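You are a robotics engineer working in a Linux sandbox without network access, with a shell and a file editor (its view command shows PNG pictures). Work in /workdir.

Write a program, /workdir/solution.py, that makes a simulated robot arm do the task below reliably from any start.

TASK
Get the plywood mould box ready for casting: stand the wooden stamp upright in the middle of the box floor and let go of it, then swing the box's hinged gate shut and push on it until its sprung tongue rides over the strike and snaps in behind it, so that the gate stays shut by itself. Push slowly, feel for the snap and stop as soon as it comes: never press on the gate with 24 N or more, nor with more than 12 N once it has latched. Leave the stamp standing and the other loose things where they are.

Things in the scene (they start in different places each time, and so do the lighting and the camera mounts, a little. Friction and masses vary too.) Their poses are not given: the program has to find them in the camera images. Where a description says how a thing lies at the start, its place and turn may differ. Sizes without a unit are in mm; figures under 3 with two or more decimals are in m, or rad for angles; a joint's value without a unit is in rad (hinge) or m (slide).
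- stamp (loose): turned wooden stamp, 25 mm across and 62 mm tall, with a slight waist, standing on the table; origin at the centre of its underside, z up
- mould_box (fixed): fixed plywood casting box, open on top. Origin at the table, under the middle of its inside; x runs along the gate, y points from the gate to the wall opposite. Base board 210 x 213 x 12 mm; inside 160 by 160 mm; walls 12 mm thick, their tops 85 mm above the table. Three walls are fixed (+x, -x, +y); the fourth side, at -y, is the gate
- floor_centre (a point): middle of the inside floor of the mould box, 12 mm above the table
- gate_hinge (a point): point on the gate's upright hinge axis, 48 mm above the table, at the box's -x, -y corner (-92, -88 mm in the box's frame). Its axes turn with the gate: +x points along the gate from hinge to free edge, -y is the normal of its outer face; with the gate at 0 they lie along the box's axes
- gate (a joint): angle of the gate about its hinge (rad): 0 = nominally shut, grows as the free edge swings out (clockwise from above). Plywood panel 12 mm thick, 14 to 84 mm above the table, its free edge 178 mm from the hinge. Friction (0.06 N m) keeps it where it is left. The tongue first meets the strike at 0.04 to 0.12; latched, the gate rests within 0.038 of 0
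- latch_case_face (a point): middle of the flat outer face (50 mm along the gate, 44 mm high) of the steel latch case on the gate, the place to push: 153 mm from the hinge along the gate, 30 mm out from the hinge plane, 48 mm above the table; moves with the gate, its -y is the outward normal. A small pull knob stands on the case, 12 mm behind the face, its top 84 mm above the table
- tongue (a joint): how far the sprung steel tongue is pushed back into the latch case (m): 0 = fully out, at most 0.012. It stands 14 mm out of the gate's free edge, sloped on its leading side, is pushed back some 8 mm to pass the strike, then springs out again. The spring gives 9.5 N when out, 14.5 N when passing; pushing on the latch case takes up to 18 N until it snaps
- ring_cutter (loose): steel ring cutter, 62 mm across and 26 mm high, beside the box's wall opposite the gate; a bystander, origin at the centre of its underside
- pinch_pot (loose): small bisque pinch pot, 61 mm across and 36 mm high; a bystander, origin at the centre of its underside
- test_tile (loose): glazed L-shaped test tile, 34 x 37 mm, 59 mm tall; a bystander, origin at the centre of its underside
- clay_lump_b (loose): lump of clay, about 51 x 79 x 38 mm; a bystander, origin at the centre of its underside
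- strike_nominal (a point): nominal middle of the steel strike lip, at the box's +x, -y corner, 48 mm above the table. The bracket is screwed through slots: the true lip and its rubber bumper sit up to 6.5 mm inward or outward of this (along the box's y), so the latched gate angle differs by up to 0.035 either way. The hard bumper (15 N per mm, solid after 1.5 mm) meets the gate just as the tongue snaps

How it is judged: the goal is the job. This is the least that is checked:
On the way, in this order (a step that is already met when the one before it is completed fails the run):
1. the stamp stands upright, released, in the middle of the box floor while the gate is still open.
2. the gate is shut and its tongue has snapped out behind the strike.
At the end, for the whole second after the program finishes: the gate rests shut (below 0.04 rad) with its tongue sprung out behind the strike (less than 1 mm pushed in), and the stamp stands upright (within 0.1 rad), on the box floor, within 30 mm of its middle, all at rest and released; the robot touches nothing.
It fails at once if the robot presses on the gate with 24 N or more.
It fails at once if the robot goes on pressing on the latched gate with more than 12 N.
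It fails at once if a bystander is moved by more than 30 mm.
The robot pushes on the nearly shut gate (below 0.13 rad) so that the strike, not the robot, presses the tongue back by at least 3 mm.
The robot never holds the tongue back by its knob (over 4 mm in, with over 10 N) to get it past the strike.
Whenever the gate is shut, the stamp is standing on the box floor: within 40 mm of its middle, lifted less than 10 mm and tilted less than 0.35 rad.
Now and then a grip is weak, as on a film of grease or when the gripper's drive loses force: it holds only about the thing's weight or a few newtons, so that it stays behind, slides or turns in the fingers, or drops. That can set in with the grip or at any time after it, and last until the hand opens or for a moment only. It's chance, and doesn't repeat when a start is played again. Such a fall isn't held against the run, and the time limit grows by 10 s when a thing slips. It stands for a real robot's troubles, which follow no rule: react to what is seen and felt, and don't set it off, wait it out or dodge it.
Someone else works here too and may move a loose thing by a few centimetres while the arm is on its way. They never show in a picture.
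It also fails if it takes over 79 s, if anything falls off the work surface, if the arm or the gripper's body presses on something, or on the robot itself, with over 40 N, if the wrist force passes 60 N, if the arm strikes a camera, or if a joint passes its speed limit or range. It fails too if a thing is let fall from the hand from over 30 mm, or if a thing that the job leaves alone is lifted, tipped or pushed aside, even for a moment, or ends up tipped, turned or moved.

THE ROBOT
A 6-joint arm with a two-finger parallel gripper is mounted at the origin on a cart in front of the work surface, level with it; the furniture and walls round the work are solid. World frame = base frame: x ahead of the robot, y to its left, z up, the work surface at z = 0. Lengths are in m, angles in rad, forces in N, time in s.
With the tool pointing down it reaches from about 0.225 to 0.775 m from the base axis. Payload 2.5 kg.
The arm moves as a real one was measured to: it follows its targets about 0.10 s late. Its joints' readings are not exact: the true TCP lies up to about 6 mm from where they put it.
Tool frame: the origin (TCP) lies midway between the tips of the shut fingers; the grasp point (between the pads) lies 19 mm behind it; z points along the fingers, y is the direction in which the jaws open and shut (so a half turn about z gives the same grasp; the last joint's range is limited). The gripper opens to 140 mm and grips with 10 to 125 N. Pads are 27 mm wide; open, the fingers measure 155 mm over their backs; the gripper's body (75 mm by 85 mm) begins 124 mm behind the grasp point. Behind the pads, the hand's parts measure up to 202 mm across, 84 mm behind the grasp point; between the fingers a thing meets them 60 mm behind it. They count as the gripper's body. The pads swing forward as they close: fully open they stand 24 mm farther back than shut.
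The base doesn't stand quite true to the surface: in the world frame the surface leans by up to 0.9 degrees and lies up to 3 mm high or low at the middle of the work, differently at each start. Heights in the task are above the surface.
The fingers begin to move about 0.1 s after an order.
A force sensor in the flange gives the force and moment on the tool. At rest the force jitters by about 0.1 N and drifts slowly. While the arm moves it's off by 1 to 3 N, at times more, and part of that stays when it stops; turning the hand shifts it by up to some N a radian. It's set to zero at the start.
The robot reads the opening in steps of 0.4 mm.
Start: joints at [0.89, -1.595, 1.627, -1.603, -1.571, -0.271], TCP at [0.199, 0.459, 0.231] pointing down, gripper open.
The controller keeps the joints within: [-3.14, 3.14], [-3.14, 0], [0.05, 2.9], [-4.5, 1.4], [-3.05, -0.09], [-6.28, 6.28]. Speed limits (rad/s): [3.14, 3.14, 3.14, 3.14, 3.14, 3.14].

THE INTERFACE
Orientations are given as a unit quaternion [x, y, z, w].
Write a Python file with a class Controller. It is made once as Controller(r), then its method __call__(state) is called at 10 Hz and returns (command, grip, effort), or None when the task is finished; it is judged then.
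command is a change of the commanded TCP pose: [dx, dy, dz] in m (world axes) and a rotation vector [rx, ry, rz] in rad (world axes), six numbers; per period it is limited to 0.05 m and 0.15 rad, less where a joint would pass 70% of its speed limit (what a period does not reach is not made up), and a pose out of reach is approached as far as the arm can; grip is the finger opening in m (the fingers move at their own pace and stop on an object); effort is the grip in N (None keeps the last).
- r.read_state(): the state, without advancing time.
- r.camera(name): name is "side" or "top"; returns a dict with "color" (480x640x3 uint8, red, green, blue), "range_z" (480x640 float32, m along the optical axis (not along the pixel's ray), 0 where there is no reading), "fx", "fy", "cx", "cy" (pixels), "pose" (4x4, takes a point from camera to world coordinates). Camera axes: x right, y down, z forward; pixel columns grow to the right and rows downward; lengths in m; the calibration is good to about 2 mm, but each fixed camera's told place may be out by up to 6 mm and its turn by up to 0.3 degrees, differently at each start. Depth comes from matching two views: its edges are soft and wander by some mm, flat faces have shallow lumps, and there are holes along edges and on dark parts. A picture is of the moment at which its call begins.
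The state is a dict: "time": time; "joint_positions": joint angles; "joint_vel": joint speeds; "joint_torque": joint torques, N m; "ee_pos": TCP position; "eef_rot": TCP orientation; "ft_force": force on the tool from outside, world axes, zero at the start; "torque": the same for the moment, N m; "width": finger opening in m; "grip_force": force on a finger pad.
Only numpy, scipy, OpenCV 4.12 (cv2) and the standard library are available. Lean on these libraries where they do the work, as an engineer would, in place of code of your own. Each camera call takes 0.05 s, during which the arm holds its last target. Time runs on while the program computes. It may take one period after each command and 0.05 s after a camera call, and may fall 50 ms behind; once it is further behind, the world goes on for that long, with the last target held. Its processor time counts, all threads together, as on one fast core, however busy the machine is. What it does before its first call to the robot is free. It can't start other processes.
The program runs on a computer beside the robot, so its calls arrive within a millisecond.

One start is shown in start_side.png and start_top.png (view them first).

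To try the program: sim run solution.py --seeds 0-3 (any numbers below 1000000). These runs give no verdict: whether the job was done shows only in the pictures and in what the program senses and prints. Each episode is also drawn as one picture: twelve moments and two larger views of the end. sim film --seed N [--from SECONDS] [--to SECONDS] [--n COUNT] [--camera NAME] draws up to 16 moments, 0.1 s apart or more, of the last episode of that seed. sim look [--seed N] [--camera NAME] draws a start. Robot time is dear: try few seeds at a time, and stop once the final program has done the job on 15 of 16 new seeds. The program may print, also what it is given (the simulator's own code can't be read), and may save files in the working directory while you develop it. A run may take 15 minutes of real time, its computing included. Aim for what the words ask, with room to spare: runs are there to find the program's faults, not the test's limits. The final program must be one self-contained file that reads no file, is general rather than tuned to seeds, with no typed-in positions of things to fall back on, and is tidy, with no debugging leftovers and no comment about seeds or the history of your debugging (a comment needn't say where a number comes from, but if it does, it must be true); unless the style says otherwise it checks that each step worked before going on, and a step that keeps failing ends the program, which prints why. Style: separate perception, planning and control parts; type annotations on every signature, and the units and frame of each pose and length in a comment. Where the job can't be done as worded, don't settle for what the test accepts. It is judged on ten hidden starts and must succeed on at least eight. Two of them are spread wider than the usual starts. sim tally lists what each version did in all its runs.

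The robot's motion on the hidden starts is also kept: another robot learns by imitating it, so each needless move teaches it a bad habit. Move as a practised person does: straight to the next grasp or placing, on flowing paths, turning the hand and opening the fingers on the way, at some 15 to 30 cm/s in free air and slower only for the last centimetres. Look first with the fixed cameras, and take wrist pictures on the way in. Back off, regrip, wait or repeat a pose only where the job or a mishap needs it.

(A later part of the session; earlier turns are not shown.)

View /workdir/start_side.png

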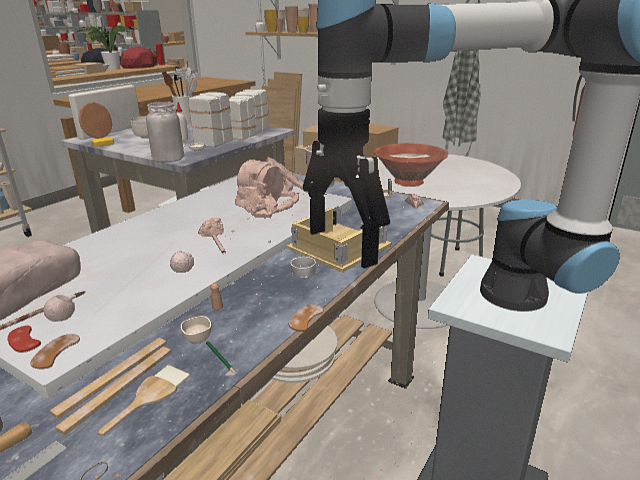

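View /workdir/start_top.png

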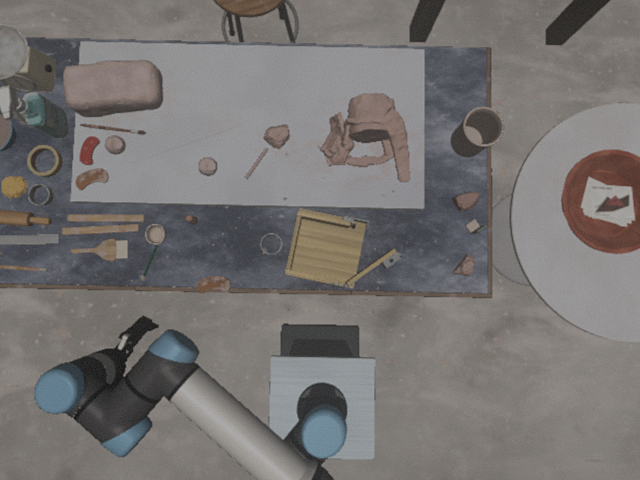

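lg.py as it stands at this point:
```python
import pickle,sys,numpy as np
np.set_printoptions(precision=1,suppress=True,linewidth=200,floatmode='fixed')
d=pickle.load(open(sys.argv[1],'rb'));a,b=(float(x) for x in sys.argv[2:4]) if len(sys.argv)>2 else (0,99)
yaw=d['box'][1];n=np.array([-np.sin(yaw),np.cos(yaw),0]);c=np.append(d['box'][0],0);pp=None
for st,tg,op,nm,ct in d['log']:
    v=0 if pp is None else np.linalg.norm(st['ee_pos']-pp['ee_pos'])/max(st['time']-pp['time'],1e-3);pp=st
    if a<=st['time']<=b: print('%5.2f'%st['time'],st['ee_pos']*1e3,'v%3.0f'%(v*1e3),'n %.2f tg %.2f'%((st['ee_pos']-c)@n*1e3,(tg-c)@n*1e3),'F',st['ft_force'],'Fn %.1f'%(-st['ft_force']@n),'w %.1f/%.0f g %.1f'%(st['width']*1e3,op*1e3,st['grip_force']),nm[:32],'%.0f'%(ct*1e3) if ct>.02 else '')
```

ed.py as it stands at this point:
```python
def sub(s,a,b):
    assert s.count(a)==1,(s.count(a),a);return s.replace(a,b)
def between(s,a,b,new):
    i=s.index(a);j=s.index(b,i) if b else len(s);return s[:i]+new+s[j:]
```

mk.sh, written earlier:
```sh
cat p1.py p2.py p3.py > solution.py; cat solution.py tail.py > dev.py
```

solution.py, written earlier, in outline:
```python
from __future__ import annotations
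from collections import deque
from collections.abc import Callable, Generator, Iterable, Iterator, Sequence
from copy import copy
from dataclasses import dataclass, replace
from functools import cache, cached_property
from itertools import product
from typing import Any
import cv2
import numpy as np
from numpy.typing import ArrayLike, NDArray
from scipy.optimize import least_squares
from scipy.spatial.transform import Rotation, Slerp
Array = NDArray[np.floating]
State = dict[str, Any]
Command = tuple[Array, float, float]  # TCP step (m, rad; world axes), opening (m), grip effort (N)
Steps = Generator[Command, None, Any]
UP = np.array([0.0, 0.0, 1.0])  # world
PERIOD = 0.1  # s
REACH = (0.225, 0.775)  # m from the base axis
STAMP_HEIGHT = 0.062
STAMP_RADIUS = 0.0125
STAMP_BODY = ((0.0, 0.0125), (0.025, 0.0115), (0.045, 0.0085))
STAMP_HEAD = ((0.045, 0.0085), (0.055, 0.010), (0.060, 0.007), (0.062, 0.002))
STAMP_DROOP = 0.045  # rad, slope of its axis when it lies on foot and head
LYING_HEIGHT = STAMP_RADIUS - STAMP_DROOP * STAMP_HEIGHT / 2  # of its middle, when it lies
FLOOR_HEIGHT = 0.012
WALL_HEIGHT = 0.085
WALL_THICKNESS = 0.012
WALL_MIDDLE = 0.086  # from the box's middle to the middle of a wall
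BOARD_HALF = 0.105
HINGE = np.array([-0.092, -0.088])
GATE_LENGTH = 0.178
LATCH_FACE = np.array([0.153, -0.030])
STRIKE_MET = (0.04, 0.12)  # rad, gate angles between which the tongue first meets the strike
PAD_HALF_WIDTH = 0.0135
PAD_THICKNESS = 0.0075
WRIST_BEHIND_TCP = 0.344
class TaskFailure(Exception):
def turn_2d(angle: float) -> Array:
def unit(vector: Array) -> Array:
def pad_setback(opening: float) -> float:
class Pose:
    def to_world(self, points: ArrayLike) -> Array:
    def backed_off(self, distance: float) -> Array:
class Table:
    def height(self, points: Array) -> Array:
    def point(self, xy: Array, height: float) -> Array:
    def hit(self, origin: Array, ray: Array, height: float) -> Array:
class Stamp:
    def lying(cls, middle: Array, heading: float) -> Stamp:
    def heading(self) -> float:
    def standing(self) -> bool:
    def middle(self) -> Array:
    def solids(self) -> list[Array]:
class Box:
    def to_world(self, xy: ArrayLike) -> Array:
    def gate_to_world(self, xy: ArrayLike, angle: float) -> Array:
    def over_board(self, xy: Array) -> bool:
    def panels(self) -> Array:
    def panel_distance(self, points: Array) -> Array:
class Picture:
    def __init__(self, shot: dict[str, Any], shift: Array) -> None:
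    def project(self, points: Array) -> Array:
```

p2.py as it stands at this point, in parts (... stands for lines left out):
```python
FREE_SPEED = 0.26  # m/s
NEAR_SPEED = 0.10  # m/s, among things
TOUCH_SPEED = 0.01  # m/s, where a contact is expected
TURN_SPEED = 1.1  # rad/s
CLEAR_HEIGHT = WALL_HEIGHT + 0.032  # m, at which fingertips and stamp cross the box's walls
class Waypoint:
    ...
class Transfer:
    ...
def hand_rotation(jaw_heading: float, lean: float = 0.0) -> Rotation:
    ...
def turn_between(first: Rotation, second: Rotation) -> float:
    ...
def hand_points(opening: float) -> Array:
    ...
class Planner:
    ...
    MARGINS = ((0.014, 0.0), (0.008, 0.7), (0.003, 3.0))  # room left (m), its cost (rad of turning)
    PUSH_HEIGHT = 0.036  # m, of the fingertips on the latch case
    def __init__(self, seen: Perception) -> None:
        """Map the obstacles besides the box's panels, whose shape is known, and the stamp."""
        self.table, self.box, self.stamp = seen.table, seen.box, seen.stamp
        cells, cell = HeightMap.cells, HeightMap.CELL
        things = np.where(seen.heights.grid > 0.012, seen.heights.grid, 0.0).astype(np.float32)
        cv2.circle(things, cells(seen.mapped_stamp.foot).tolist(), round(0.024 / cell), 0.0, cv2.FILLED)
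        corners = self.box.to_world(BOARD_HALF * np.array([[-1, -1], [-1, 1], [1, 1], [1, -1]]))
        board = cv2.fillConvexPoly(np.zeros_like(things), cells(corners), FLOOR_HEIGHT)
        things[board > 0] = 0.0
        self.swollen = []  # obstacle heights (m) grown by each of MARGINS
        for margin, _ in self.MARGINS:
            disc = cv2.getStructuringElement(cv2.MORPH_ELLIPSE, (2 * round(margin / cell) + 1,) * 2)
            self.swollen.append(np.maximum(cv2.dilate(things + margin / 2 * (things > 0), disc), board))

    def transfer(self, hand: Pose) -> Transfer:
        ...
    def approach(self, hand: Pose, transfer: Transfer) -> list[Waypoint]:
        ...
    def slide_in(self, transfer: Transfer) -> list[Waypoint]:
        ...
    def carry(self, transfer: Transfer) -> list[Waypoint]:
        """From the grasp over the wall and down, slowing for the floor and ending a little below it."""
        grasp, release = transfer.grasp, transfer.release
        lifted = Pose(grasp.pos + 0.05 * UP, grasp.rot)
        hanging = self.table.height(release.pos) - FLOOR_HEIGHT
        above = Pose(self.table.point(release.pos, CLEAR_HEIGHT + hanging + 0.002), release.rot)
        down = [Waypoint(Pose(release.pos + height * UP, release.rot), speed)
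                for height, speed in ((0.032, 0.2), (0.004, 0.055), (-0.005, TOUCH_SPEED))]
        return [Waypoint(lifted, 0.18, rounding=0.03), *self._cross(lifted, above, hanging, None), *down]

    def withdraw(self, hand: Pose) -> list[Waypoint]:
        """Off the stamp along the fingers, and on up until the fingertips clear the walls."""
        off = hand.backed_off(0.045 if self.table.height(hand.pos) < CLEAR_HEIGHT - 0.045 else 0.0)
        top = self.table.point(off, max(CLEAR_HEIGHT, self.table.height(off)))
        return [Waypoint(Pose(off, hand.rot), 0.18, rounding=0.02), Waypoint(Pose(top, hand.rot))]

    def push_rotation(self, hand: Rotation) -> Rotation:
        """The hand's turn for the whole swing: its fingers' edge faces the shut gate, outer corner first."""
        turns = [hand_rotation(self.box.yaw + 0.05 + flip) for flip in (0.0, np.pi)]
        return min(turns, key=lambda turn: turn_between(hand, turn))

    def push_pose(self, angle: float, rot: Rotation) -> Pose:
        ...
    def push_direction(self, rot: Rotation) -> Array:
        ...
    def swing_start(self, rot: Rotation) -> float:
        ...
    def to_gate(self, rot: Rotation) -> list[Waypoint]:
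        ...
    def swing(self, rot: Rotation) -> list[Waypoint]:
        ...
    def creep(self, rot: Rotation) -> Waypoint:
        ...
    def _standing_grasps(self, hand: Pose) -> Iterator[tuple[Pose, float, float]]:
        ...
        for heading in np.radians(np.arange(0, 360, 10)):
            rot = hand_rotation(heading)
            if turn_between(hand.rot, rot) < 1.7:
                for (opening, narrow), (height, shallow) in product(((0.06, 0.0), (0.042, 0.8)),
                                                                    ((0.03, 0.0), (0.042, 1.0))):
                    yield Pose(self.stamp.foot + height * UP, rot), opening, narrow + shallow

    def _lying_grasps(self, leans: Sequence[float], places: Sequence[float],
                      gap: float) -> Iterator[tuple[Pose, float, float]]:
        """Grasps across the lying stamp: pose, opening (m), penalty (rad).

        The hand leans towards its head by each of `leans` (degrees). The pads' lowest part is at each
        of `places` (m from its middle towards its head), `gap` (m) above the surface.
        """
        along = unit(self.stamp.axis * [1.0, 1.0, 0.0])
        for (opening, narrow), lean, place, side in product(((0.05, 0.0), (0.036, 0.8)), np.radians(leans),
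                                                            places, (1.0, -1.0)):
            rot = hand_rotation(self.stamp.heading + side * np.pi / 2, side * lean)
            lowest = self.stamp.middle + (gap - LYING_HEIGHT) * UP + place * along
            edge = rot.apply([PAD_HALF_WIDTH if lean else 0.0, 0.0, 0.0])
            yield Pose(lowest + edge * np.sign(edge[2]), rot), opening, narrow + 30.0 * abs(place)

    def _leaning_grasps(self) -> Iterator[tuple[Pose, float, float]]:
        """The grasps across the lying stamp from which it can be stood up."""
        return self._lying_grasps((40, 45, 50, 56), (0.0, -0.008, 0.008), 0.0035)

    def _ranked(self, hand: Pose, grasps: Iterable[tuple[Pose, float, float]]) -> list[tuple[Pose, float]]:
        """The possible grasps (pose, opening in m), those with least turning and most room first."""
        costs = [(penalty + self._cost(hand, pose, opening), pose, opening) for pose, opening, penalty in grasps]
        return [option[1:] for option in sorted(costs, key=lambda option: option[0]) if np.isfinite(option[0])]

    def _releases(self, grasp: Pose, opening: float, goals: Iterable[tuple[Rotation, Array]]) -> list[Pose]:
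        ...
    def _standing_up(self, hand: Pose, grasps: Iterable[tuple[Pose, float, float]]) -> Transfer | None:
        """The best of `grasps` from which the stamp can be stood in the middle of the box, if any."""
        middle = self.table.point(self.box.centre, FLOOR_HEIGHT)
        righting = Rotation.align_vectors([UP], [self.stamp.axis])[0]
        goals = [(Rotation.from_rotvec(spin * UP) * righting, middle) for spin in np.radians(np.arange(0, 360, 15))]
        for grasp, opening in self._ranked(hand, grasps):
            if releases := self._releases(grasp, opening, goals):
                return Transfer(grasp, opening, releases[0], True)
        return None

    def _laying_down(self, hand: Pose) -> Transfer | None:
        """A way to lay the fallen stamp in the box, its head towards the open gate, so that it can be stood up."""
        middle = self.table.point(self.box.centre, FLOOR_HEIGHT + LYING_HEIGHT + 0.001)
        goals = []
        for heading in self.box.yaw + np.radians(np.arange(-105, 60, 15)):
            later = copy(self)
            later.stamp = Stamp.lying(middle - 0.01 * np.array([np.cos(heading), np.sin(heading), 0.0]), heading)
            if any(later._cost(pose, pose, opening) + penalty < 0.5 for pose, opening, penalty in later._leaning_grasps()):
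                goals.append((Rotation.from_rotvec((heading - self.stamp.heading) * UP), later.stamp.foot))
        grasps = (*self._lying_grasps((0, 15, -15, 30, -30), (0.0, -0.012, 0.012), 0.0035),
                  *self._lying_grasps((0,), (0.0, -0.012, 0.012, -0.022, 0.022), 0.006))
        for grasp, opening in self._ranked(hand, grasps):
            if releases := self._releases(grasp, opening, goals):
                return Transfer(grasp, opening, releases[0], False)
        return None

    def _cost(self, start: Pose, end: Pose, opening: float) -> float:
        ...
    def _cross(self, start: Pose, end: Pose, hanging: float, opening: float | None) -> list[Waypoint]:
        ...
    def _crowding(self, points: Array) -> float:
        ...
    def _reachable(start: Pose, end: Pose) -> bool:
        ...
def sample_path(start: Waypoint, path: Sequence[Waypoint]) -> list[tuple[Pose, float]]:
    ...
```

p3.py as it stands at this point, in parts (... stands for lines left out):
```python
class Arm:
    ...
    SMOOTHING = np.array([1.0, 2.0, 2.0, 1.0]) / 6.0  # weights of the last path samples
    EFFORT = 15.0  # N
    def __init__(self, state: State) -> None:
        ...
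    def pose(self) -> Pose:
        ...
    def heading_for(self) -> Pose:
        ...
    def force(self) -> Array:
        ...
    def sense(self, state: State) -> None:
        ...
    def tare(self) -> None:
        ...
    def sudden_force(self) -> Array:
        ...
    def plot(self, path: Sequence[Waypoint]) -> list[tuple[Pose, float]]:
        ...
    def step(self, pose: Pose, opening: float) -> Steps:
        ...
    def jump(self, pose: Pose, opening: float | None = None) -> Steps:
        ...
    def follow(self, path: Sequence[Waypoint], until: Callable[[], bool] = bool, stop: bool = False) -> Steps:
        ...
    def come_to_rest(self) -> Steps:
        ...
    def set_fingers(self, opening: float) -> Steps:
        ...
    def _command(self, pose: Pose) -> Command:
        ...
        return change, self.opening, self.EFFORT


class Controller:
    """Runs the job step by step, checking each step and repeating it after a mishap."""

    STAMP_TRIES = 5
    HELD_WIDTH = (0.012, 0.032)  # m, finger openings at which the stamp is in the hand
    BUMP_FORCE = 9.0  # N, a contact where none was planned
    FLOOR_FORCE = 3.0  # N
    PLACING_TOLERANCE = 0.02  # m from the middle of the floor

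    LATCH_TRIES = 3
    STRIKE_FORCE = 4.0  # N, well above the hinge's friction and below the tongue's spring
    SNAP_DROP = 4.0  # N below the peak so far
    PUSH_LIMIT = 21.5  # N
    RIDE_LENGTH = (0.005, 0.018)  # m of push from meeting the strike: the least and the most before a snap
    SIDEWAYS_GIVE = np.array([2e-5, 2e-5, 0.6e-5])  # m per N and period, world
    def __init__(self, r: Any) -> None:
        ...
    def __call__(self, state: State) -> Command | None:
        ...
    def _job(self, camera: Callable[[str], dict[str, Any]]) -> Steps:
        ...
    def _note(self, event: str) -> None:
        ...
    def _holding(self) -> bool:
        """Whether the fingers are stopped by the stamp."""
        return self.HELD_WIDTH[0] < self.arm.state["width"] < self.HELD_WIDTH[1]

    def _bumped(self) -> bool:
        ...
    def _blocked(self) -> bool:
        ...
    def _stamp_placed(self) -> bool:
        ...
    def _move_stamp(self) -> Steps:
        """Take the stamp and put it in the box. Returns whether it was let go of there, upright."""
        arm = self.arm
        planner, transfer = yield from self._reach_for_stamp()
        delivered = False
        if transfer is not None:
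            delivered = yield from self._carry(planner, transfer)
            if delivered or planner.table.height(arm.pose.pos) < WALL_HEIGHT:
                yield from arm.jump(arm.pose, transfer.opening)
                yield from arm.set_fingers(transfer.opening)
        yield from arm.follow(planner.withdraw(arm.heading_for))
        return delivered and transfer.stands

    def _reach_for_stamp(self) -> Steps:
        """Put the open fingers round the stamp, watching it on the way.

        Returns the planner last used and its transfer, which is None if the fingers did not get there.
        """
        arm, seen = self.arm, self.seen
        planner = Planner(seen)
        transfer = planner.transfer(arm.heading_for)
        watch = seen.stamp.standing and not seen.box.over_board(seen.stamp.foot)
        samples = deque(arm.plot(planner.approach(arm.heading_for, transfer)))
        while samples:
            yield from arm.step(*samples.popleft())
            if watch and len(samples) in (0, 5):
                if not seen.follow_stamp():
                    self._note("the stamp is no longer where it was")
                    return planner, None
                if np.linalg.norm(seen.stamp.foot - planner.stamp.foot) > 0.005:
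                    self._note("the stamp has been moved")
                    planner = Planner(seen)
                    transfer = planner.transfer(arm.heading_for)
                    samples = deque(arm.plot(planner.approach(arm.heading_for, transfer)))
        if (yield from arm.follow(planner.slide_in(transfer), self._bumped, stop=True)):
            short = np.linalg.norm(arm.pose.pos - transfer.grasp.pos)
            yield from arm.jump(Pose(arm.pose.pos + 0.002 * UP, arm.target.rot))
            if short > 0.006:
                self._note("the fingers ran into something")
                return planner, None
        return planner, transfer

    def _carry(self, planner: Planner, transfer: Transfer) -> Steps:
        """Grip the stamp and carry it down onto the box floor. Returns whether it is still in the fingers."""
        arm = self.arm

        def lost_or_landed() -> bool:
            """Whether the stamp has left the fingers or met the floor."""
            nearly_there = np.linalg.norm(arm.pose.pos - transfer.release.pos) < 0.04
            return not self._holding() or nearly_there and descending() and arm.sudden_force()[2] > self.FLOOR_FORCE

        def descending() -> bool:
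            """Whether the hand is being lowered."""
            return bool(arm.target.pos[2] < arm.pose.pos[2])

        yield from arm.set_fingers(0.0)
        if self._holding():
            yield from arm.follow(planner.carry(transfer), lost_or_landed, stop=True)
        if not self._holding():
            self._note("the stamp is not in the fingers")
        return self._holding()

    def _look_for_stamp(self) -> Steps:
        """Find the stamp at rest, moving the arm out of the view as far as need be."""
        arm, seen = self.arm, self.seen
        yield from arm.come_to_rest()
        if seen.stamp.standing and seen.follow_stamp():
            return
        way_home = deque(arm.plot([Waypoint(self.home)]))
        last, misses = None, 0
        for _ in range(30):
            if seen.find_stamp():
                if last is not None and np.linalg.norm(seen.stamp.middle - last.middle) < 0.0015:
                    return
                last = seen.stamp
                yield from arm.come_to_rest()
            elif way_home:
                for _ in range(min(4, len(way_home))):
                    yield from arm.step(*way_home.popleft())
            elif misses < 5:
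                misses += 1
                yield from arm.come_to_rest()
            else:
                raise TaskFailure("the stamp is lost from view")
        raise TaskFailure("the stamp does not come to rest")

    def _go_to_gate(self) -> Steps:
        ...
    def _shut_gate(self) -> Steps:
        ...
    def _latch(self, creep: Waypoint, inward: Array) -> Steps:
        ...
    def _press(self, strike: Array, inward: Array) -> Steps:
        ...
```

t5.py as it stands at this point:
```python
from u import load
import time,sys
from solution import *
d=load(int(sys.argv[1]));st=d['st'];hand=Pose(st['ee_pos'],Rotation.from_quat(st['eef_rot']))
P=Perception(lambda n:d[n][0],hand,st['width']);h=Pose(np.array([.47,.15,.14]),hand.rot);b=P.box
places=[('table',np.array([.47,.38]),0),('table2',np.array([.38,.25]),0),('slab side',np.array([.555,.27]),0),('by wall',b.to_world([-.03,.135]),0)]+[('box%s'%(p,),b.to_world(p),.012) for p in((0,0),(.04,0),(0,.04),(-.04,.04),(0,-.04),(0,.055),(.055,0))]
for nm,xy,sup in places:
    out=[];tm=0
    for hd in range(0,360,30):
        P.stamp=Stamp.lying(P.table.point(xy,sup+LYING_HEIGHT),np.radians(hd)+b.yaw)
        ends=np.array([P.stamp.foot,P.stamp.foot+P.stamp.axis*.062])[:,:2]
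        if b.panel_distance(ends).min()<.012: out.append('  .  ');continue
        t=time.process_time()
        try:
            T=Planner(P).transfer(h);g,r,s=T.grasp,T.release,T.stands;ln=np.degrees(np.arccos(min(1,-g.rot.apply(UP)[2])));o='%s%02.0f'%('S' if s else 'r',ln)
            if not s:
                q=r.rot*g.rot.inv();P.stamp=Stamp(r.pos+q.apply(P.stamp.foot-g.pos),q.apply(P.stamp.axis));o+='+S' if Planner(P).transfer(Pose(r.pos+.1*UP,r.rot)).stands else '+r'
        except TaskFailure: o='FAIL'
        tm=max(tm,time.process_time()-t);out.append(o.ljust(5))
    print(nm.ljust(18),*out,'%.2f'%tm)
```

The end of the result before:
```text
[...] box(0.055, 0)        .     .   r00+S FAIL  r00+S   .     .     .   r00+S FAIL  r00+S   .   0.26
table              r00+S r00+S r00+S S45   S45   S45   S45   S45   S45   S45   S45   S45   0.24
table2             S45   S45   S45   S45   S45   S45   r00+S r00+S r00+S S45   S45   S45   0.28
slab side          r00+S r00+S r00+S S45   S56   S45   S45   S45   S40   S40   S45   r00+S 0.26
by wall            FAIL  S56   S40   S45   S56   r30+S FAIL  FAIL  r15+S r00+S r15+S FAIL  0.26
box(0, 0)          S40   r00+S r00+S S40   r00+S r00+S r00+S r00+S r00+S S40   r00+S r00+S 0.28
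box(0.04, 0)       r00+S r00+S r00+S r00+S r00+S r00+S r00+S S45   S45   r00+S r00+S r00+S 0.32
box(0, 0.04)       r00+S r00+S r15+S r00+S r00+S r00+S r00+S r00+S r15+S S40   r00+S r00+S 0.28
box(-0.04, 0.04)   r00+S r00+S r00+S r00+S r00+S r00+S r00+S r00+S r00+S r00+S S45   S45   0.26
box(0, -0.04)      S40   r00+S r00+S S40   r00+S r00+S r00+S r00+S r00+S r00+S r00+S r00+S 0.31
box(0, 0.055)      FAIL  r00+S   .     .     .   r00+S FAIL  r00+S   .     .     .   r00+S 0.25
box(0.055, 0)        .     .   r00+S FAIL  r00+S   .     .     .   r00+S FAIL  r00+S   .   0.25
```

```bash
cd /workdir; cat > drop.py <<'E'

_Logged = Controller
class Controller(_Logged):
    k=0
    def __call__(s, st):
        c=super().__call__(st)
        if c is None: return c
        N={'0.3996':3,'0.4160':9,'0.3816':13,'0.3799':20,'0.4130':23,'0.3747':6,'0.3971':16,'0.3902':11}.get('%.4f'%s.shots[0][2]['pose'][0,3],10)
        if s.k or '_carry/follow' in s.log[-1][3]: s.k+=1
        if N<=s.k<N+2: return c[0],0.031,c[2]
        return c
E
cat >> mk.sh <<'E'
cat dev.py drop.py > devdrop.py
E
sh mk.sh; sim run devdrop.py --seeds 0-4
```

```text
seed 0: ran (20.0 s, 0.15 s of it while the program computed)
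  peaks (forces smoothed over 0.04 s; joint_speed as a share of its limit): {'wrist_N': 18.3, 'joint_speed': 0.24}
  printed:
    At 3.8 s the stamp is not in the fingers.
    The stamp stands in the box and the gate is latched.
    data/r_0.3996.pkl stamp off centre [-2.7 -5.5] gate 0.86 yaw -0.25
    press peak 18.3 after [1.2, 1.3, 1.6, 1.6] ride 12.3 t 14.5-17.7
    carry width [20.4, 31.0] grip 0.0-16.4
seed 1: ran (19.11 s, 0.16 s of it while the program computed)
  peaks (forces smoothed over 0.04 s; joint_speed as a share of its limit): {'wrist_N': 19.44, 'joint_speed': 0.38}
  printed:
    At 3.7 s the stamp is not in the fingers.
    The stamp stands in the box and the gate is latched.
    data/r_0.4160.pkl stamp off centre [-0.1 -2.8] gate 0.62 yaw 0.23
    press peak 16.1 after [1.1, 1.0, 1.6, 2.5] ride 10.6 t 14.0-16.8
    carry width [13.2, 20.4, 20.8, 21.2, 21.5, 21.9] grip 0.2-16.4
seed 2: ran (8.65 s, 0.35 s of it while the program computed)
  peaks (forces smoothed over 0.04 s; joint_speed as a share of its limit): {'wrist_N': 2.74, 'joint_speed': 0.18}; upsets: ['stamp was moved 19 mm at 1.4 s']
  printed:
    At 1.9 s the stamp has been moved.
    At 5.0 s the stamp is not in the fingers.
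    Stopped at 7.0 s: there is no room for the hand to take the stamp where it is.
    data/r_0.3816.pkl stamp off centre [107.  124.3] gate 0.68 yaw -0.21
    carry width [20.4, 31.0] grip 0.0-16.1
seed 3: ran (9.23 s, 0.38 s of it while the program computed)
  peaks (forces smoothed over 0.04 s; joint_speed as a share of its limit): {'wrist_N': 2.74, 'joint_speed': 0.18}; upsets: ['stamp was moved 25 mm at 0.9 s']
  printed:
    At 1.3 s the stamp has been moved.
    At 5.5 s the stamp is not in the fingers.
    Stopped at 7.5 s: there is no room for the hand to take the stamp where it is.
    data/r_0.3799.pkl stamp off centre [-31.   -6.7] gate 0.73 yaw 0.05
    carry width [20.4, 31.0] grip 0.0-16.4
seed 4: ran (15.23 s, 0.18 s of it while the program computed)
  peaks (forces smoothed over 0.04 s; joint_speed as a share of its limit): {'wrist_N': 30.22, 'joint_speed': 0.34}
  printed:
    The stamp stands in the box and the gate is latched.
    data/r_0.4130.pkl stamp off centre [-1.1 -8.6] gate 0.61 yaw 0.16
    press peak 15.7 after [1.2, 1.0, 1.9, 2.5] ride 10.6 t 10.1-12.9
    carry width [20.8, 31.0] grip 0.0-14.6
seed 0 drawn, picture: /workdir/pics/film_30_0.png
seed 1 drawn, picture: /workdir/pics/film_30_1.png
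seed 2 drawn, picture: /workdir/pics/film_30_2.png
seed 3 drawn, picture: /workdir/pics/film_30_3.png
seed 4 drawn, picture: /workdir/pics/film_30_4.png
5 run
```

```bash
cd /workdir; python3 lg.py data/r_0.4160.pkl 2.8 7.2 | cut -c1-160;  python3 lg.py data/r_0.4130.pkl 4.8 7.2 | cut -c1-160; cat > t7.py <<'E'
import pickle,sys
from solution import *
np.set_printoptions(precision=3,suppress=True)
ims=[]
for f in sys.argv[1:]:
    d=pickle.load(open('data/r_%s.pkl'%f,'rb'));sh=d['shots'];st=sh[0][1];q=[sh[0][2],sh[1][2]]
    P=Perception(lambda n:q.pop(0),Pose(st['ee_pos'],Rotation.from_quat(st['eef_rot'])),st['width'])
    for i,(n,st,c) in enumerate(sh):
        if n=='top' and i>1 and sh[i+1][0]=='side' and st['time']<float('inf'):
            q[:]=[c,sh[i+1][2]];ok=P.find_stamp();s=P.stamp
            print(f,round(st['time'],1),ok,s.standing,s.middle,'box',(s.middle[:2]-P.box.centre)@turn_2d(P.box.yaw),'hd',round(np.degrees(s.heading-P.box.yaw)))
            if not ok or s.standing or i==len(sh)-2: continue
            col=[]
            for nm,cc in(('top',c),('side',sh[i+1][2])):
                pic=Picture(cc,P.shifts[nm]);u,v=pic.project(s.middle).round().astype(int);r=32
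                im=cv2.resize(cv2.convertScaleAbs(cc['color'][v-r:v+r,u-r:u+r,::-1],alpha=1.4),None,fx=6,fy=6,interpolation=cv2.INTER_CUBIC)
                for p in pic.outline(s.solids())[0]:cv2.circle(im,((p-[u-r,v-r]+.5)*6).astype(int).tolist(),1,(0,0,255),-1)
                col.append(im)
            last=np.vstack(col);ims.append(last)
cv2.imwrite('a.png',np.hstack(ims[-5:] if len(sys.argv)<3 else ims[1::2][-6:]))
E
python3 t7.py 0.3816 0.3799
```

View /workdir/a.png

```text
 2.86 [501.5 423.0  27.1] v 15 n 330.17 tg 330.20 F [ 0.3  0.6 -0.1] Fn -0.5 w 60.1/0 g 0.0 _move_stamp/_carry/set_fingers/s 
 2.96 [501.5 423.0  26.9] v  2 n 330.17 tg 330.20 F [-0.0  0.5  0.5] Fn -0.5 w 37.8/0 g 0.0 _move_stamp/_carry/set_fingers/s 
 3.06 [501.6 423.1  27.0] v  2 n 330.29 tg 330.20 F [-0.1  0.5  1.8] Fn -0.5 w 20.4/0 g 16.0 _move_stamp/_carry/set_fingers/s 
 3.16 [501.5 423.1  27.0] v  0 n 330.28 tg 330.20 F [-0.4  0.5  1.7] Fn -0.5 w 20.4/0 g 16.0 _move_stamp/_carry/follow/step 
 3.26 [501.4 423.0  27.7] v  6 n 330.21 tg 330.07 F [ 0.6  0.6 -0.5] Fn -0.4 w 20.8/0 g 7.4 _move_stamp/_carry/follow/step 
 3.36 [501.3 422.9  31.7] v 40 n 330.09 tg 328.24 F [-0.4  0.5 -1.2] Fn -0.6 w 21.5/0 g 0.4 _move_stamp/_carry/follow/step 
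 3.46 [501.3 422.3  41.2] v 96 n 329.57 tg 321.58 F [ 0.3  0.4 -0.6] Fn -0.3 w 20.8/0 g 0.4 _move_stamp/_carry/follow/step 
 3.56 [501.1 419.4  55.2] v143 n 326.80 tg 307.85 F [ 0.0  0.8 -1.0] Fn -0.8 w 13.2/0 g 0.2 _move_stamp/_carry/follow/step 
 3.66 [500.5 411.3  69.9] v168 n 319.03 tg 319.03 F [ 0.3  1.5 -0.9] Fn -1.4 w 0.0/60 g 0.0 _move_stamp/jump/step 
 3.76 [500.5 404.9  77.4] v 99 n 312.81 tg 319.03 F [ 0.3 -1.4  1.9] Fn 1.4 w 0.0/60 g 0.0 _move_stamp/set_fingers/step 
 3.86 [500.4 409.9  71.5] v 77 n 317.66 tg 319.03 F [ 0.2  1.0 -0.9] Fn -0.9 w 22.3/60 g 0.0 _move_stamp/set_fingers/step 
 3.96 [500.4 411.1  69.9] v 20 n 318.89 tg 319.03 F [0.3 0.4 0.4] Fn -0.3 w 47.2/60 g 0.0 _move_stamp/set_fingers/step 
 4.06 [500.5 411.3  69.9] v  2 n 319.01 tg 319.03 F [0.5 0.3 0.5] Fn -0.2 w 60.1/60 g 0.0 _move_stamp/follow/step 
 4.16 [500.4 411.2  70.7] v  8 n 318.99 tg 319.03 F [ 0.4  0.3 -0.1] Fn -0.2 w 37.8/60 g 0.0 _move_stamp/follow/step 
 4.26 [500.2 411.1  75.6] v 49 n 318.95 tg 319.03 F [ 0.5 -0.3 -1.1] Fn 0.4 w 31.0/60 g 0.0 _look_for_stamp/come_to_rest/ste 
 4.36 [500.3 411.2  86.6] v110 n 319.00 tg 319.03 F [ 1.2  0.3 -0.2] Fn -0.0 w 53.3/60 g 0.0 _look_for_stamp/come_to_rest/ste 
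 4.46 [500.6 411.3 100.0] v134 n 319.06 tg 319.03 F [0.3 0.4 0.3] Fn -0.3 w 60.1/60 g 0.0 _look_for_stamp/come_to_rest/ste 
 4.56 [500.7 411.4 109.8] v 98 n 319.12 tg 319.03 F [0.7 0.6 0.8] Fn -0.4 w 60.1/60 g 0.0 _look_for_stamp/come_to_rest/ste 
 4.66 [500.7 411.4 113.5] v 37 n 319.09 tg 320.80 F [ 0.5  0.1 -0.0] Fn -0.0 w 60.1/60 g 0.0 _move_stamp/_reach_for_stamp/ste 51
 4.81 [500.6 411.8 113.5] v  3 n 319.49 tg 324.32 F [0.4 0.3 0.1] Fn -0.2 w 60.1/60 g 0.0 _move_stamp/_reach_for_stamp/ste 
 4.91 [501.1 414.0 110.6] v 37 n 321.50 tg 327.85 F [ 0.1 -0.2  0.7] Fn 0.2 w 60.1/60 g 0.0 _move_stamp/_reach_for_stamp/fol 
 5.06 [501.8 417.9 102.1] v 63 n 325.12 tg 329.61 F [-0.4  0.1  1.6] Fn -0.2 w 60.1/60 g 0.0 _move_stamp/_reach_for_stamp/fol 
 5.16 [502.3 420.8  90.9] v116 n 327.89 tg 329.61 F [ 0.2 -0.3  1.0] Fn 0.3 w 60.1/60 g 0.0 _move_stamp/_reach_for_stamp/fol 
 5.26 [502.4 422.3  78.3] v127 n 329.36 tg 329.61 F [ 0.3  1.2 -0.9] Fn -1.1 w 60.1/60 g 0.0 _move_stamp/_reach_for_stamp/fol 
 5.36 [502.4 422.6  67.4] v110 n 329.58 tg 329.61 F [ 0.4 -0.3  0.2] Fn 0.4 w 60.1/60 g 0.0 _move_stamp/_reach_for_stamp/fol 
 5.46 [502.5 422.6  58.0] v 94 n 329.62 tg 329.61 F [0.4 0.3 0.4] Fn -0.2 w 60.1/60 g 0.0 _move_stamp/_reach_for_stamp/fol 
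 5.56 [502.5 422.6  48.8] v 92 n 329.61 tg 329.61 F [1.2 0.3 0.8] Fn 0.0 w 60.1/60 g 0.0 _move_stamp/_reach_for_stamp/fol 
 5.66 [502.4 422.6  40.0] v 88 n 329.61 tg 329.61 F [0.5 0.5 0.3] Fn -0.3 w 60.1/60 g 0.0 _move_stamp/_reach_for_stamp/fol 
 5.76 [502.4 422.6  32.9] v 71 n 329.57 tg 329.61 F [ 0.2  0.6 -0.0] Fn -0.5 w 60.1/60 g 0.0 _move_stamp/_reach_for_stamp/fol 
 5.86 [502.3 422.6  28.6] v 42 n 329.58 tg 329.61 F [ 0.4  0.2 -0.0] Fn -0.1 w 60.1/0 g 0.0 _move_stamp/_carry/set_fingers/s 
 5.96 [502.4 422.6  27.1] v 16 n 329.57 tg 329.61 F [0.1 0.6 0.2] Fn -0.6 w 60.1/0 g 0.0 _move_stamp/_carry/set_fingers/s 
 6.06 [502.4 422.6  26.9] v  2 n 329.60 tg 329.61 F [0.1 0.4 0.3] Fn -0.4 w 37.8/0 g 0.0 _move_stamp/_carry/set_fingers/s 
 6.16 [502.5 422.7  27.0] v  1 n 329.67 tg 329.61 F [-0.1  0.6  1.1] Fn -0.6 w 20.4/0 g 16.4 _move_stamp/_carry/set_fingers/s 
 6.26 [502.4 422.7  27.0] v  0 n 329.67 tg 329.61 F [-0.5  0.7  1.2] Fn -0.8 w 20.4/0 g 16.4 _move_stamp/_carry/follow/step 
 6.36 [502.3 422.6  27.6] v  6 n 329.59 tg 329.48 F [ 0.1  0.6 -0.6] Fn -0.6 w 20.4/0 g 16.2 _move_stamp/_carry/follow/step 
 6.46 [502.2 422.4  31.6] v 40 n 329.49 tg 327.65 F [ 0.3  0.4 -1.7] Fn -0.3 w 20.4/0 g 16.2 _move_stamp/_carry/follow/step 
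 6.56 [502.2 421.9  41.2] v 96 n 328.93 tg 321.01 F [ 0.4  1.2 -1.3] Fn -1.1 w 20.4/0 g 16.2 _move_stamp/_carry/follow/step 
 6.66 [502.0 419.0  55.2] v143 n 326.20 tg 307.30 F [-0.1  0.5 -1.1] Fn -0.5 w 20.4/0 g 16.2 _move_stamp/_carry/follow/step 
 6.76 [501.3 410.9  69.9] v168 n 318.48 tg 287.41 F [0.7 1.2 0.3] Fn -1.0 w 20.4/0 g 16.2 _move_stamp/_carry/follow/step 
 6.86 [499.8 395.8  82.1] v195 n 304.14 tg 264.46 F [ 1.0  2.5 -0.4] Fn -2.2 w 20.4/0 g 16.2 _move_stamp/_carry/follow/step 
 6.96 [497.7 374.9  92.1] v232 n 284.28 tg 240.84 F [-0.8  2.0 -0.0] Fn -2.1 w 20.4/0 g 16.2 _move_stamp/_carry/follow/step 
 7.06 [495.3 351.0 100.9] v256 n 261.56 tg 217.22 F [ 0.5  0.7 -0.7] Fn -0.5 w 20.4/0 g 16.2 _move_stamp/_carry/follow/step 
 7.16 [492.8 326.3 109.3] v263 n 238.02 tg 193.58 F [-0.3  2.5 -0.6] Fn -2.5 w 20.4/0 g 16.2 _move_stamp/_carry/follow/step 
 4.88 [497.2  93.5 144.5] v258 n 87.67 tg 43.47 F [0.8 0.8 0.6] Fn -0.7 w 20.8/0 g 14.5 _move_stamp/_carry/follow/step 
 4.98 [492.2  68.5 144.9] v255 n 63.81 tg 24.14 F [0.0 0.5 0.1] Fn -0.5 w 20.8/0 g 14.5 _move_stamp/_carry/follow/step 
 5.08 [487.5  45.3 143.5] v237 n 41.69 tg 10.56 F [0.9 2.0 0.2] Fn -1.8 w 20.8/0 g 14.5 _move_stamp/_carry/follow/step 
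 5.18 [483.6  26.1 138.9] v201 n 23.34 tg 3.26 F [ 0.6 -0.1  0.3] Fn 0.2 w 20.8/0 g 14.5 _move_stamp/_carry/follow/step 
 5.28 [480.9  12.7 129.6] v165 n 10.56 tg 0.52 F [ 0.4 -0.0  1.0] Fn 0.1 w 20.8/0 g 14.5 _move_stamp/_carry/follow/step 
 5.38 [479.4   5.3 115.4] v161 n 3.52 tg -0.00 F [-0.4 -0.4  0.6] Fn 0.3 w 20.8/0 g 14.5 _move_stamp/_carry/follow/step 
 5.48 [478.6   2.4  98.4] v172 n 0.72 tg -0.00 F [ 0.7 -0.8 -0.4] Fn 0.9 w 20.8/0 g 14.5 _move_stamp/_carry/follow/step 
 5.58 [478.3   1.7  82.4] v160 n 0.09 tg -0.00 F [0.9 0.7 0.3] Fn -0.5 w 20.8/0 g 14.5 _move_stamp/_carry/follow/step 
 5.68 [478.1   1.6  70.5] v120 n 0.05 tg -0.00 F [0.7 0.2 0.1] Fn -0.1 w 20.8/0 g 14.5 _move_stamp/_carry/follow/step 
 5.78 [478.1   1.6  62.6] v 79 n 0.06 tg -0.00 F [ 0.4 -0.1  0.5] Fn 0.1 w 31.0/0 g 0.0 _move_stamp/_carry/follow/step 
 5.88 [478.2   1.6  56.8] v 58 n 0.01 tg -0.00 F [-0.2 -0.3  0.5] Fn 0.2 w 31.0/0 g 0.0 _move_stamp/_carry/follow/step 
 5.98 [479.4   1.0  52.5] v 44 n -0.72 tg -0.72 F [-3.0 -1.4 29.8] Fn 0.9 w 19.7/60 g 19.0 _move_stamp/jump/step 
 6.08 [479.8   0.9  50.9] v 17 n -0.94 tg -0.72 F [-2.7  0.1 19.2] Fn -0.5 w 19.7/60 g 20.8 _move_stamp/set_fingers/step 
 6.18 [479.4   1.1  52.1] v 13 n -0.67 tg -0.72 F [ 0.6 -0.1  0.4] Fn 0.2 w 42.0/60 g 0.0 _move_stamp/set_fingers/step 
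 6.28 [479.5   1.0  52.5] v  5 n -0.73 tg -0.71 F [ 0.2 -0.2  0.3] Fn 0.3 w 59.7/60 g 0.0 _move_stamp/follow/step 
 6.38 [479.3   1.1  53.3] v  8 n -0.68 tg -0.69 F [ 0.7 -0.5 -0.3] Fn 0.6 w 60.1/60 g 0.0 _move_stamp/follow/step 
 6.48 [479.2   1.1  57.5] v 42 n -0.62 tg -0.66 F [ 0.0 -0.1 -1.3] Fn 0.1 w 60.1/60 g 0.0 _move_stamp/follow/step 
 6.58 [479.1   1.1  67.9] v103 n -0.60 tg -4.96 F [-0.0  0.3 -1.6] Fn -0.3 w 60.1/53 g 0.0 _go_to_gate/follow/step 
 6.68 [479.5  -0.0  83.8] v159 n -1.77 tg -17.92 F [-0.2  0.3 -0.7] Fn -0.3 w 60.1/47 g 0.0 _go_to_gate/follow/step 
 6.78 [480.6  -5.9  99.6] v170 n -7.76 tg -39.52 F [ 0.1  1.1 -0.8] Fn -1.0 w 53.3/40 g 0.0 _go_to_gate/follow/step 
 6.88 [482.7 -19.7 109.9] v174 n -21.72 tg -65.46 F [1.0 2.1 0.8] Fn -2.0 w 46.5/33 g 0.0 _go_to_gate/follow/step 
 6.98 [485.7 -40.9 113.9] v217 n -43.10 tg -91.39 F [2.5 1.0 0.9] Fn -0.6 w 40.1/27 g 0.0 _go_to_gate/follow/step 
 7.08 [489.1 -65.9 114.4] v252 n -68.30 tg -117.32 F [ 0.9  0.1 -1.1] Fn 0.1 w 33.3/20 g 0.0 _go_to_gate/follow/step 
 7.18 [492.6 -91.5 114.4] v259 n -94.16 tg -143.25 F [ 1.5 -0.5  0.0] Fn 0.8 w 26.8/13 g 0.0 _go_to_gate/follow/step 
0.3816 6.5 True False [0.532 0.109 0.008] box [0.048 0.135] hd -164
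0.3816 7.0 True False [0.533 0.109 0.008] box [0.049 0.135] hd -164
0.3816 7.0 True False [0.533 0.109 0.008] box [0.048 0.135] hd -164
0.3799 7.0 True False [0.417 0.007 0.019] box [-0.055 -0.026] hd -138
0.3799 7.5 True False [0.418 0.007 0.019] box [-0.054 -0.026] hd -138
0.3799 7.5 True False [0.417 0.006 0.019] box [-0.055 -0.026] hd -138
```

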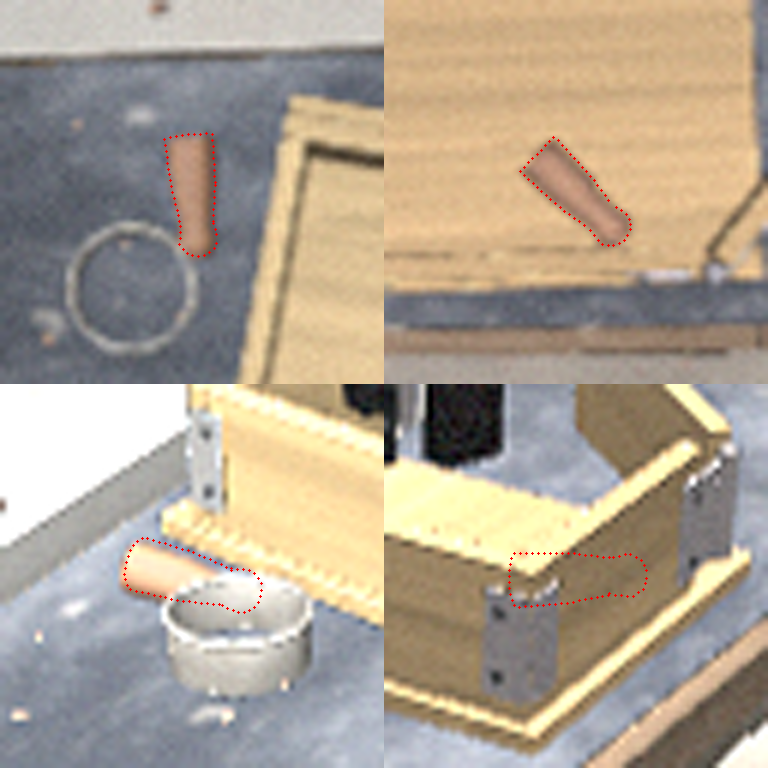

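```bash
cd /workdir; python3 - <<'E'
from ed import *
s=open('p2.py').read()
s=between(s,"        things = np.where(seen.heights.grid","        self.swollen = []",'''        # Depth reads thin things too low, so whatever shows at all is taken to be as high as a small pot.
        grid = cv2.medianBlur(seen.heights.grid, 3)
        things = np.where(grid > 0.009, np.maximum(grid, 0.03), 0.0).astype(np.float32)
        cv2.circle(things, cells(seen.mapped_stamp.foot).tolist(), round(0.027 / cell), 0.0, cv2.FILLED)
        square = np.array([[-1, -1], [-1, 1], [1, 1], [1, -1]])
        cv2.fillConvexPoly(things, cells(self.box.to_world((BOARD_HALF + 0.009) * square)), 0.0)
        cv2.polylines(things, [cells(self.box.panels()[3])], False, 0.0, round(0.036 / cell))
        board = cv2.fillConvexPoly(np.zeros_like(things), cells(self.box.to_world(BOARD_HALF * square)), FLOOR_HEIGHT)
''')
s=sub(s,'''lifted = Pose(grasp.pos + 0.05 * UP, grasp.rot)''','''lifted = Pose(grasp.pos + 0.06 * UP, grasp.rot)''')
s=sub(s,"Waypoint(lifted, 0.18, rounding=0.03)","Waypoint(lifted, 0.18, rounding=0.024)")
s=between(s,"    def withdraw(","    def push_rotation(",'''    def withdraw(self, hand: Pose, opening: float | None) -> list[Waypoint]:
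        """Off the stamp along the fingers, and on up until they clear the walls, at `opening` (m) by then."""
        off = hand.backed_off(0.045 if self.table.height(hand.pos) < CLEAR_HEIGHT - 0.045 else 0.0)
        top = self.table.point(off, max(CLEAR_HEIGHT, self.table.height(off)))
        return [Waypoint(Pose(off, hand.rot), 0.18, rounding=0.02), Waypoint(Pose(top, hand.rot), opening=opening)]

''')
s=between(s,"    def _lying_grasps(","    def _ranked(",'''    def _grasps_across(self, leans: Sequence[float], places: Sequence[float],
                       gaps: Sequence[float]) -> Iterator[tuple[Pose, float, float]]:
        """Grasps across the lying stamp: pose, opening (m), penalty (rad).

        The hand leans towards its head by each of `leans` (degrees), and may also roll a little about
        it, away from a wall. The pads' lowest part is at each of `places` (m from its middle towards its
        head), each of `gaps` (m) above the surface.
        """
        along = unit(self.stamp.axis * [1.0, 1.0, 0.0])
        for (opening, narrow), lean, roll, side in product(((0.05, 0.0), (0.036, 0.8)), np.radians(leans),
                                                           (0.0, 0.17, -0.17), (1.0, -1.0)):
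            rot = Rotation.from_rotvec(roll * along) * hand_rotation(self.stamp.heading + side * np.pi / 2, side * lean)
            for place, gap in product(places, gaps):
                pose = self._low_pose(rot, opening, STAMP_RADIUS * 1.7, place * along, gap - 0.001 * bool(roll))
                yield pose, opening, narrow + 30.0 * abs(place) + 9.0 * abs(roll) + 200.0 * (gap - gaps[0])

    def _grasps_endwise(self) -> Iterator[tuple[Pose, float, float]]:
        """Grasps on foot and head, for a stamp that lies along a wall: pose, opening (m), penalty (rad)."""
        across = unit(np.cross(UP, self.stamp.axis))
        for opening, aside, flip in product((0.084, 0.076), (0.0, 0.004, -0.004, 0.007, -0.007), (0.0, np.pi)):
            pose = self._low_pose(hand_rotation(self.stamp.heading + flip), opening, STAMP_HEIGHT, aside * across, 0.004)
            yield pose, opening, 2.5 + 100.0 * abs(aside)

    def _low_pose(self, rot: Rotation, opening: float, shut: float, offset: Array, gap: float) -> Pose:
        """The pose with the fingertips `offset` (m, world) from the lying stamp's middle and low over the surface.

        They keep `gap` (m) from it while they close from `opening` to `shut` (m).
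        """
        corners = rot.apply([[x * PAD_HALF_WIDTH, y * (width / 2 + PAD_THICKNESS), -pad_setback(width)]
                             for x, y, width in product((1, -1), (1, -1), (opening, shut))])
        edge = rot.apply([PAD_HALF_WIDTH, 0.0, 0.0])
        lower_edge = -edge * np.sign(edge[2]) if abs(edge[2]) > 0.002 else np.zeros(3)
        xy = (self.stamp.middle + offset - lower_edge)[:2]
        return Pose(np.append(xy, self.stamp.middle[2] - LYING_HEIGHT + gap - corners[:, 2].min()), rot)

    def _leaning_grasps(self) -> Iterator[tuple[Pose, float, float]]:
        """The grasps across the lying stamp from which it can be stood up."""
        return self._grasps_across((45, 40, 52), (0.0, -0.008, 0.008), (0.003,))

''')
s=between(s,"        grasps = (*self._lying_grasps((0, 15","        for grasp, opening in self._ranked(hand, grasps):\n            if releases := self._releases(grasp, opening, goals):\n                return Transfer(grasp, opening, releases[0], False)",'''        grasps = (*self._grasps_across((0, 20, -20), (0.0, -0.012, 0.012, -0.022, 0.022), (0.003, 0.0055)),
                  *self._grasps_endwise())
''')
open('p2.py','w').write(s)

s=open('p3.py').read()
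s=sub(s,"    HELD_WIDTH = (0.012, 0.032)  # m, finger openings at which the stamp is in the hand\n","    HELD_WIDTH = 0.014  # m, the least finger opening with the stamp in the hand\n    WEAK_GRIP = 1.5  # N on a pad\n")
s=sub(s,'''return self.HELD_WIDTH[0] < self.arm.state["width"] < self.HELD_WIDTH[1]''','''return self.arm.state["width"] > self.HELD_WIDTH''')
s=sub(s,'''"""Whether the fingers are stopped by the stamp."""''','''"""Whether the fingers, told to shut, are stopped by the stamp."""''')
s=between(s,"        delivered = False\n","    def _reach_for_stamp",'''        delivered = transfer is not None and (yield from self._carry(planner, transfer))
        yield from arm.follow(planner.withdraw(arm.heading_for, transfer and transfer.opening))
        return delivered and transfer.stands

''')
s=between(s,"    def _carry(","    def _look_for_stamp",'''    def _carry(self, planner: Planner, transfer: Transfer) -> Steps:
        """Grip the stamp, carry it down onto the box floor and let go. Returns whether it got there."""
        arm = self.arm

        def lost_or_down(at: Pose) -> bool:
            """Whether the stamp has left the fingers, or has met the surface while being lowered to `at`."""
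            lowering = np.linalg.norm(arm.pose.pos - at.pos) < 0.04 and arm.target.pos[2] < arm.pose.pos[2]
            return not self._holding() or bool(lowering and arm.sudden_force()[2] > self.FLOOR_FORCE)

        def weak_at_lift_off() -> bool:
            """Whether the pads have lost their force while the stamp can still be put straight back."""
            return bool(arm.state["grip_force"] < self.WEAK_GRIP and arm.pose.pos[2] - transfer.grasp.pos[2] < 0.02
                        and np.linalg.norm(arm.pose.pos[:2] - transfer.grasp.pos[:2]) < 0.003)

        yield from arm.set_fingers(0.0)
        if self._holding() and not weak_at_lift_off():
            yield from arm.follow(planner.carry(transfer),
                                  lambda: lost_or_down(transfer.release) or weak_at_lift_off(), stop=True)
        weak = self._holding() and weak_at_lift_off()
        if weak:
            self._note("the grip is weak")
            yield from arm.jump(Pose(arm.pose.pos, transfer.grasp.rot))
            yield from arm.follow([Waypoint(transfer.grasp, 0.05)], lambda: lost_or_down(transfer.grasp), stop=True)
        if not self._holding():
            self._note("the stamp is not in the fingers")
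            return False
        yield from arm.jump(arm.pose, transfer.opening)
        yield from arm.set_fingers(transfer.opening)
        return not weak

''')
open('p3.py','w').write(s)
s=open('t5.py').read()
s=s.replace("('by wall',b.to_world([-.03,.135]),0)","('by wall',b.to_world([-.05,.135]),0),('at ledge',b.to_world([-.05,.119]),0),('seed2',b.to_world([.048,.135]),0)").replace("(0,.055),(.055,0)","(0,.055),(-.055,-.026),(0,.067),(.067,0)")
s=s.replace("o='%s%02.0f'%('S' if s else 'r',ln)","o='%s%02.0f'%('S' if s else 'e' if T.opening>.07 else 'r',ln)")
s+="""
pl=Planner(P);cv2.imwrite('m%s.png'%sys.argv[1],cv2.resize(cv2.applyColorMap((np.clip(pl.swollen[2]/.08,0,1)*255).astype('u1'),cv2.COLORMAP_TURBO)[130:520,90:230].transpose(1,0,2)[::-1,::-1],None,fx=3,fy=3,interpolation=0))
P.stamp=P.mapped_stamp;t=time.process_time();Planner(P).transfer(hand);print(time.process_time()-t)
"""
open('t5.py','w').write(s)
E
sh mk.sh; for i in 2 4; do OMP_NUM_THREADS=1 python3 t5.py $i; done; python3 -c "
import cv2,numpy as np;cv2.imwrite('a.png',np.vstack([cv2.imread('m2.png'),cv2.imread('m4.png')]))"
```

View /workdir/a.png

```text
table              S40   r00+S r00+S S41   S40   S40   S40   S40   S40   S40   S40   S40   0.56
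table2             S40   S40   S40   S40   S40   S40   S40   r00+S r00+S S40   S40   S40   0.57
slab side          r00+S r00+S r00+S S46   S40   S40   S40   S40   S40   S40   S40   S40   0.59
by wall            e00+S S45   S40   S40   S40   S40   S41   r22+S r20+S r00+S r20+S r22+S 0.59
at ledge           e00+S r10+S   .     .     .   r10+S e00+S r10+S   .     .     .   r10+S 0.61
seed2              e00+S r10+S FAIL  r00+S S40   S46   e00+S r10+S FAIL  r00+S r00+S r22+S 0.62
box(0, 0)          S40   r00+S r00+S S40   r00+S r00+S r00+S r00+S S41   S40   S41   S46   0.62
box(0.04, 0)       r00+S r00+S r20+S r10+S S41   S41   r00+S S41   S45   r10+S r10+S r20+S 0.60
box(0, 0.04)       e00+S r10+S r20+S r00+S r20+S r10+S e00+S r10+S S41   S40   S41   S46   0.60
box(-0.04, 0.04)   r10+S r10+S r10+S r10+S r20+S r20+S r10+S r10+S r10+S r10+S S45   S45   0.60
box(0, -0.04)      S40   S41   S41   S40   S41   S46   r00+S r00+S S41   S46   r00+S S46   0.58
box(0, 0.055)      e00+S r22+S   .     .     .   r00+S e00+S r22+S   .     .     .   r00+S 0.59
box(-0.055, -0.026)   .     .   r10+S e00+S r22+S   .     .     .   r22+S e00+S r22+S   .   0.60
box(0, 0.067)      e00+S   .     .     .     .     .   e00+S   .     .     .     .     .   0.54
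box(0.067, 0)        .     .     .   e00+S   .     .     .     .     .   e00+S   .     .   0.59
0.033954183000005855
table              r00+S r00+S r00+S S45   S45   S45   S45   S45   S45   S45   S45   S45   0.55
table2             S45   S45   S45   S45   S45   S45   r00+S r00+S S46   S45   S45   S45   0.63
slab side          r00+S r00+S r00+S S45   S45   S45   S45   S45   S40   S45   S45   S41   0.54
by wall            e00+S S45   S40   S45   S45   S46   e00+S r22+S r00+S r00+S r20+S r22+S 0.64
at ledge           e00+S r10+S   .     .     .   r22+S e00+S r10+S   .     .     .   r22+S 0.60
seed2              S41   S45   S45   S46   S40   S45   e00+S r10+S r00+S r00+S r20+S r22+S 0.61
box(0, 0)          S40   r00+S r00+S S40   r00+S r00+S r00+S S46   S41   S40   S46   S46   0.55
box(0.04, 0)       r00+S r00+S r20+S r10+S S46   r20+S S41   S45   S45   r10+S r10+S r20+S 0.58
box(0, 0.04)       r10+S r10+S r00+S r00+S r20+S r20+S r10+S S46   S41   S40   S41   S46   0.58
box(-0.04, 0.04)   r10+S r10+S r10+S r10+S r20+S r20+S r10+S r10+S r10+S r10+S S45   S45   0.58
box(0, -0.04)      S40   S46   S41   S40   S41   r00+S r00+S r00+S S41   S41   r00+S S46   0.62
box(0, 0.055)      e00+S r22+S   .     .     .   r22+S e00+S r22+S   .     .     .   r22+S 0.61
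box(-0.055, -0.026)   .     .   r22+S e00+S r22+S   .     .     .   r22+S e00+S r22+S   .   0.61
box(0, 0.067)      e00+S   .     .     .     .     .   e00+S   .     .     .     .     .   0.57
box(0.067, 0)        .     .     .   e00+S   .     .     .     .     .   e00+S   .     .   0.59
0.032280531999994366
```

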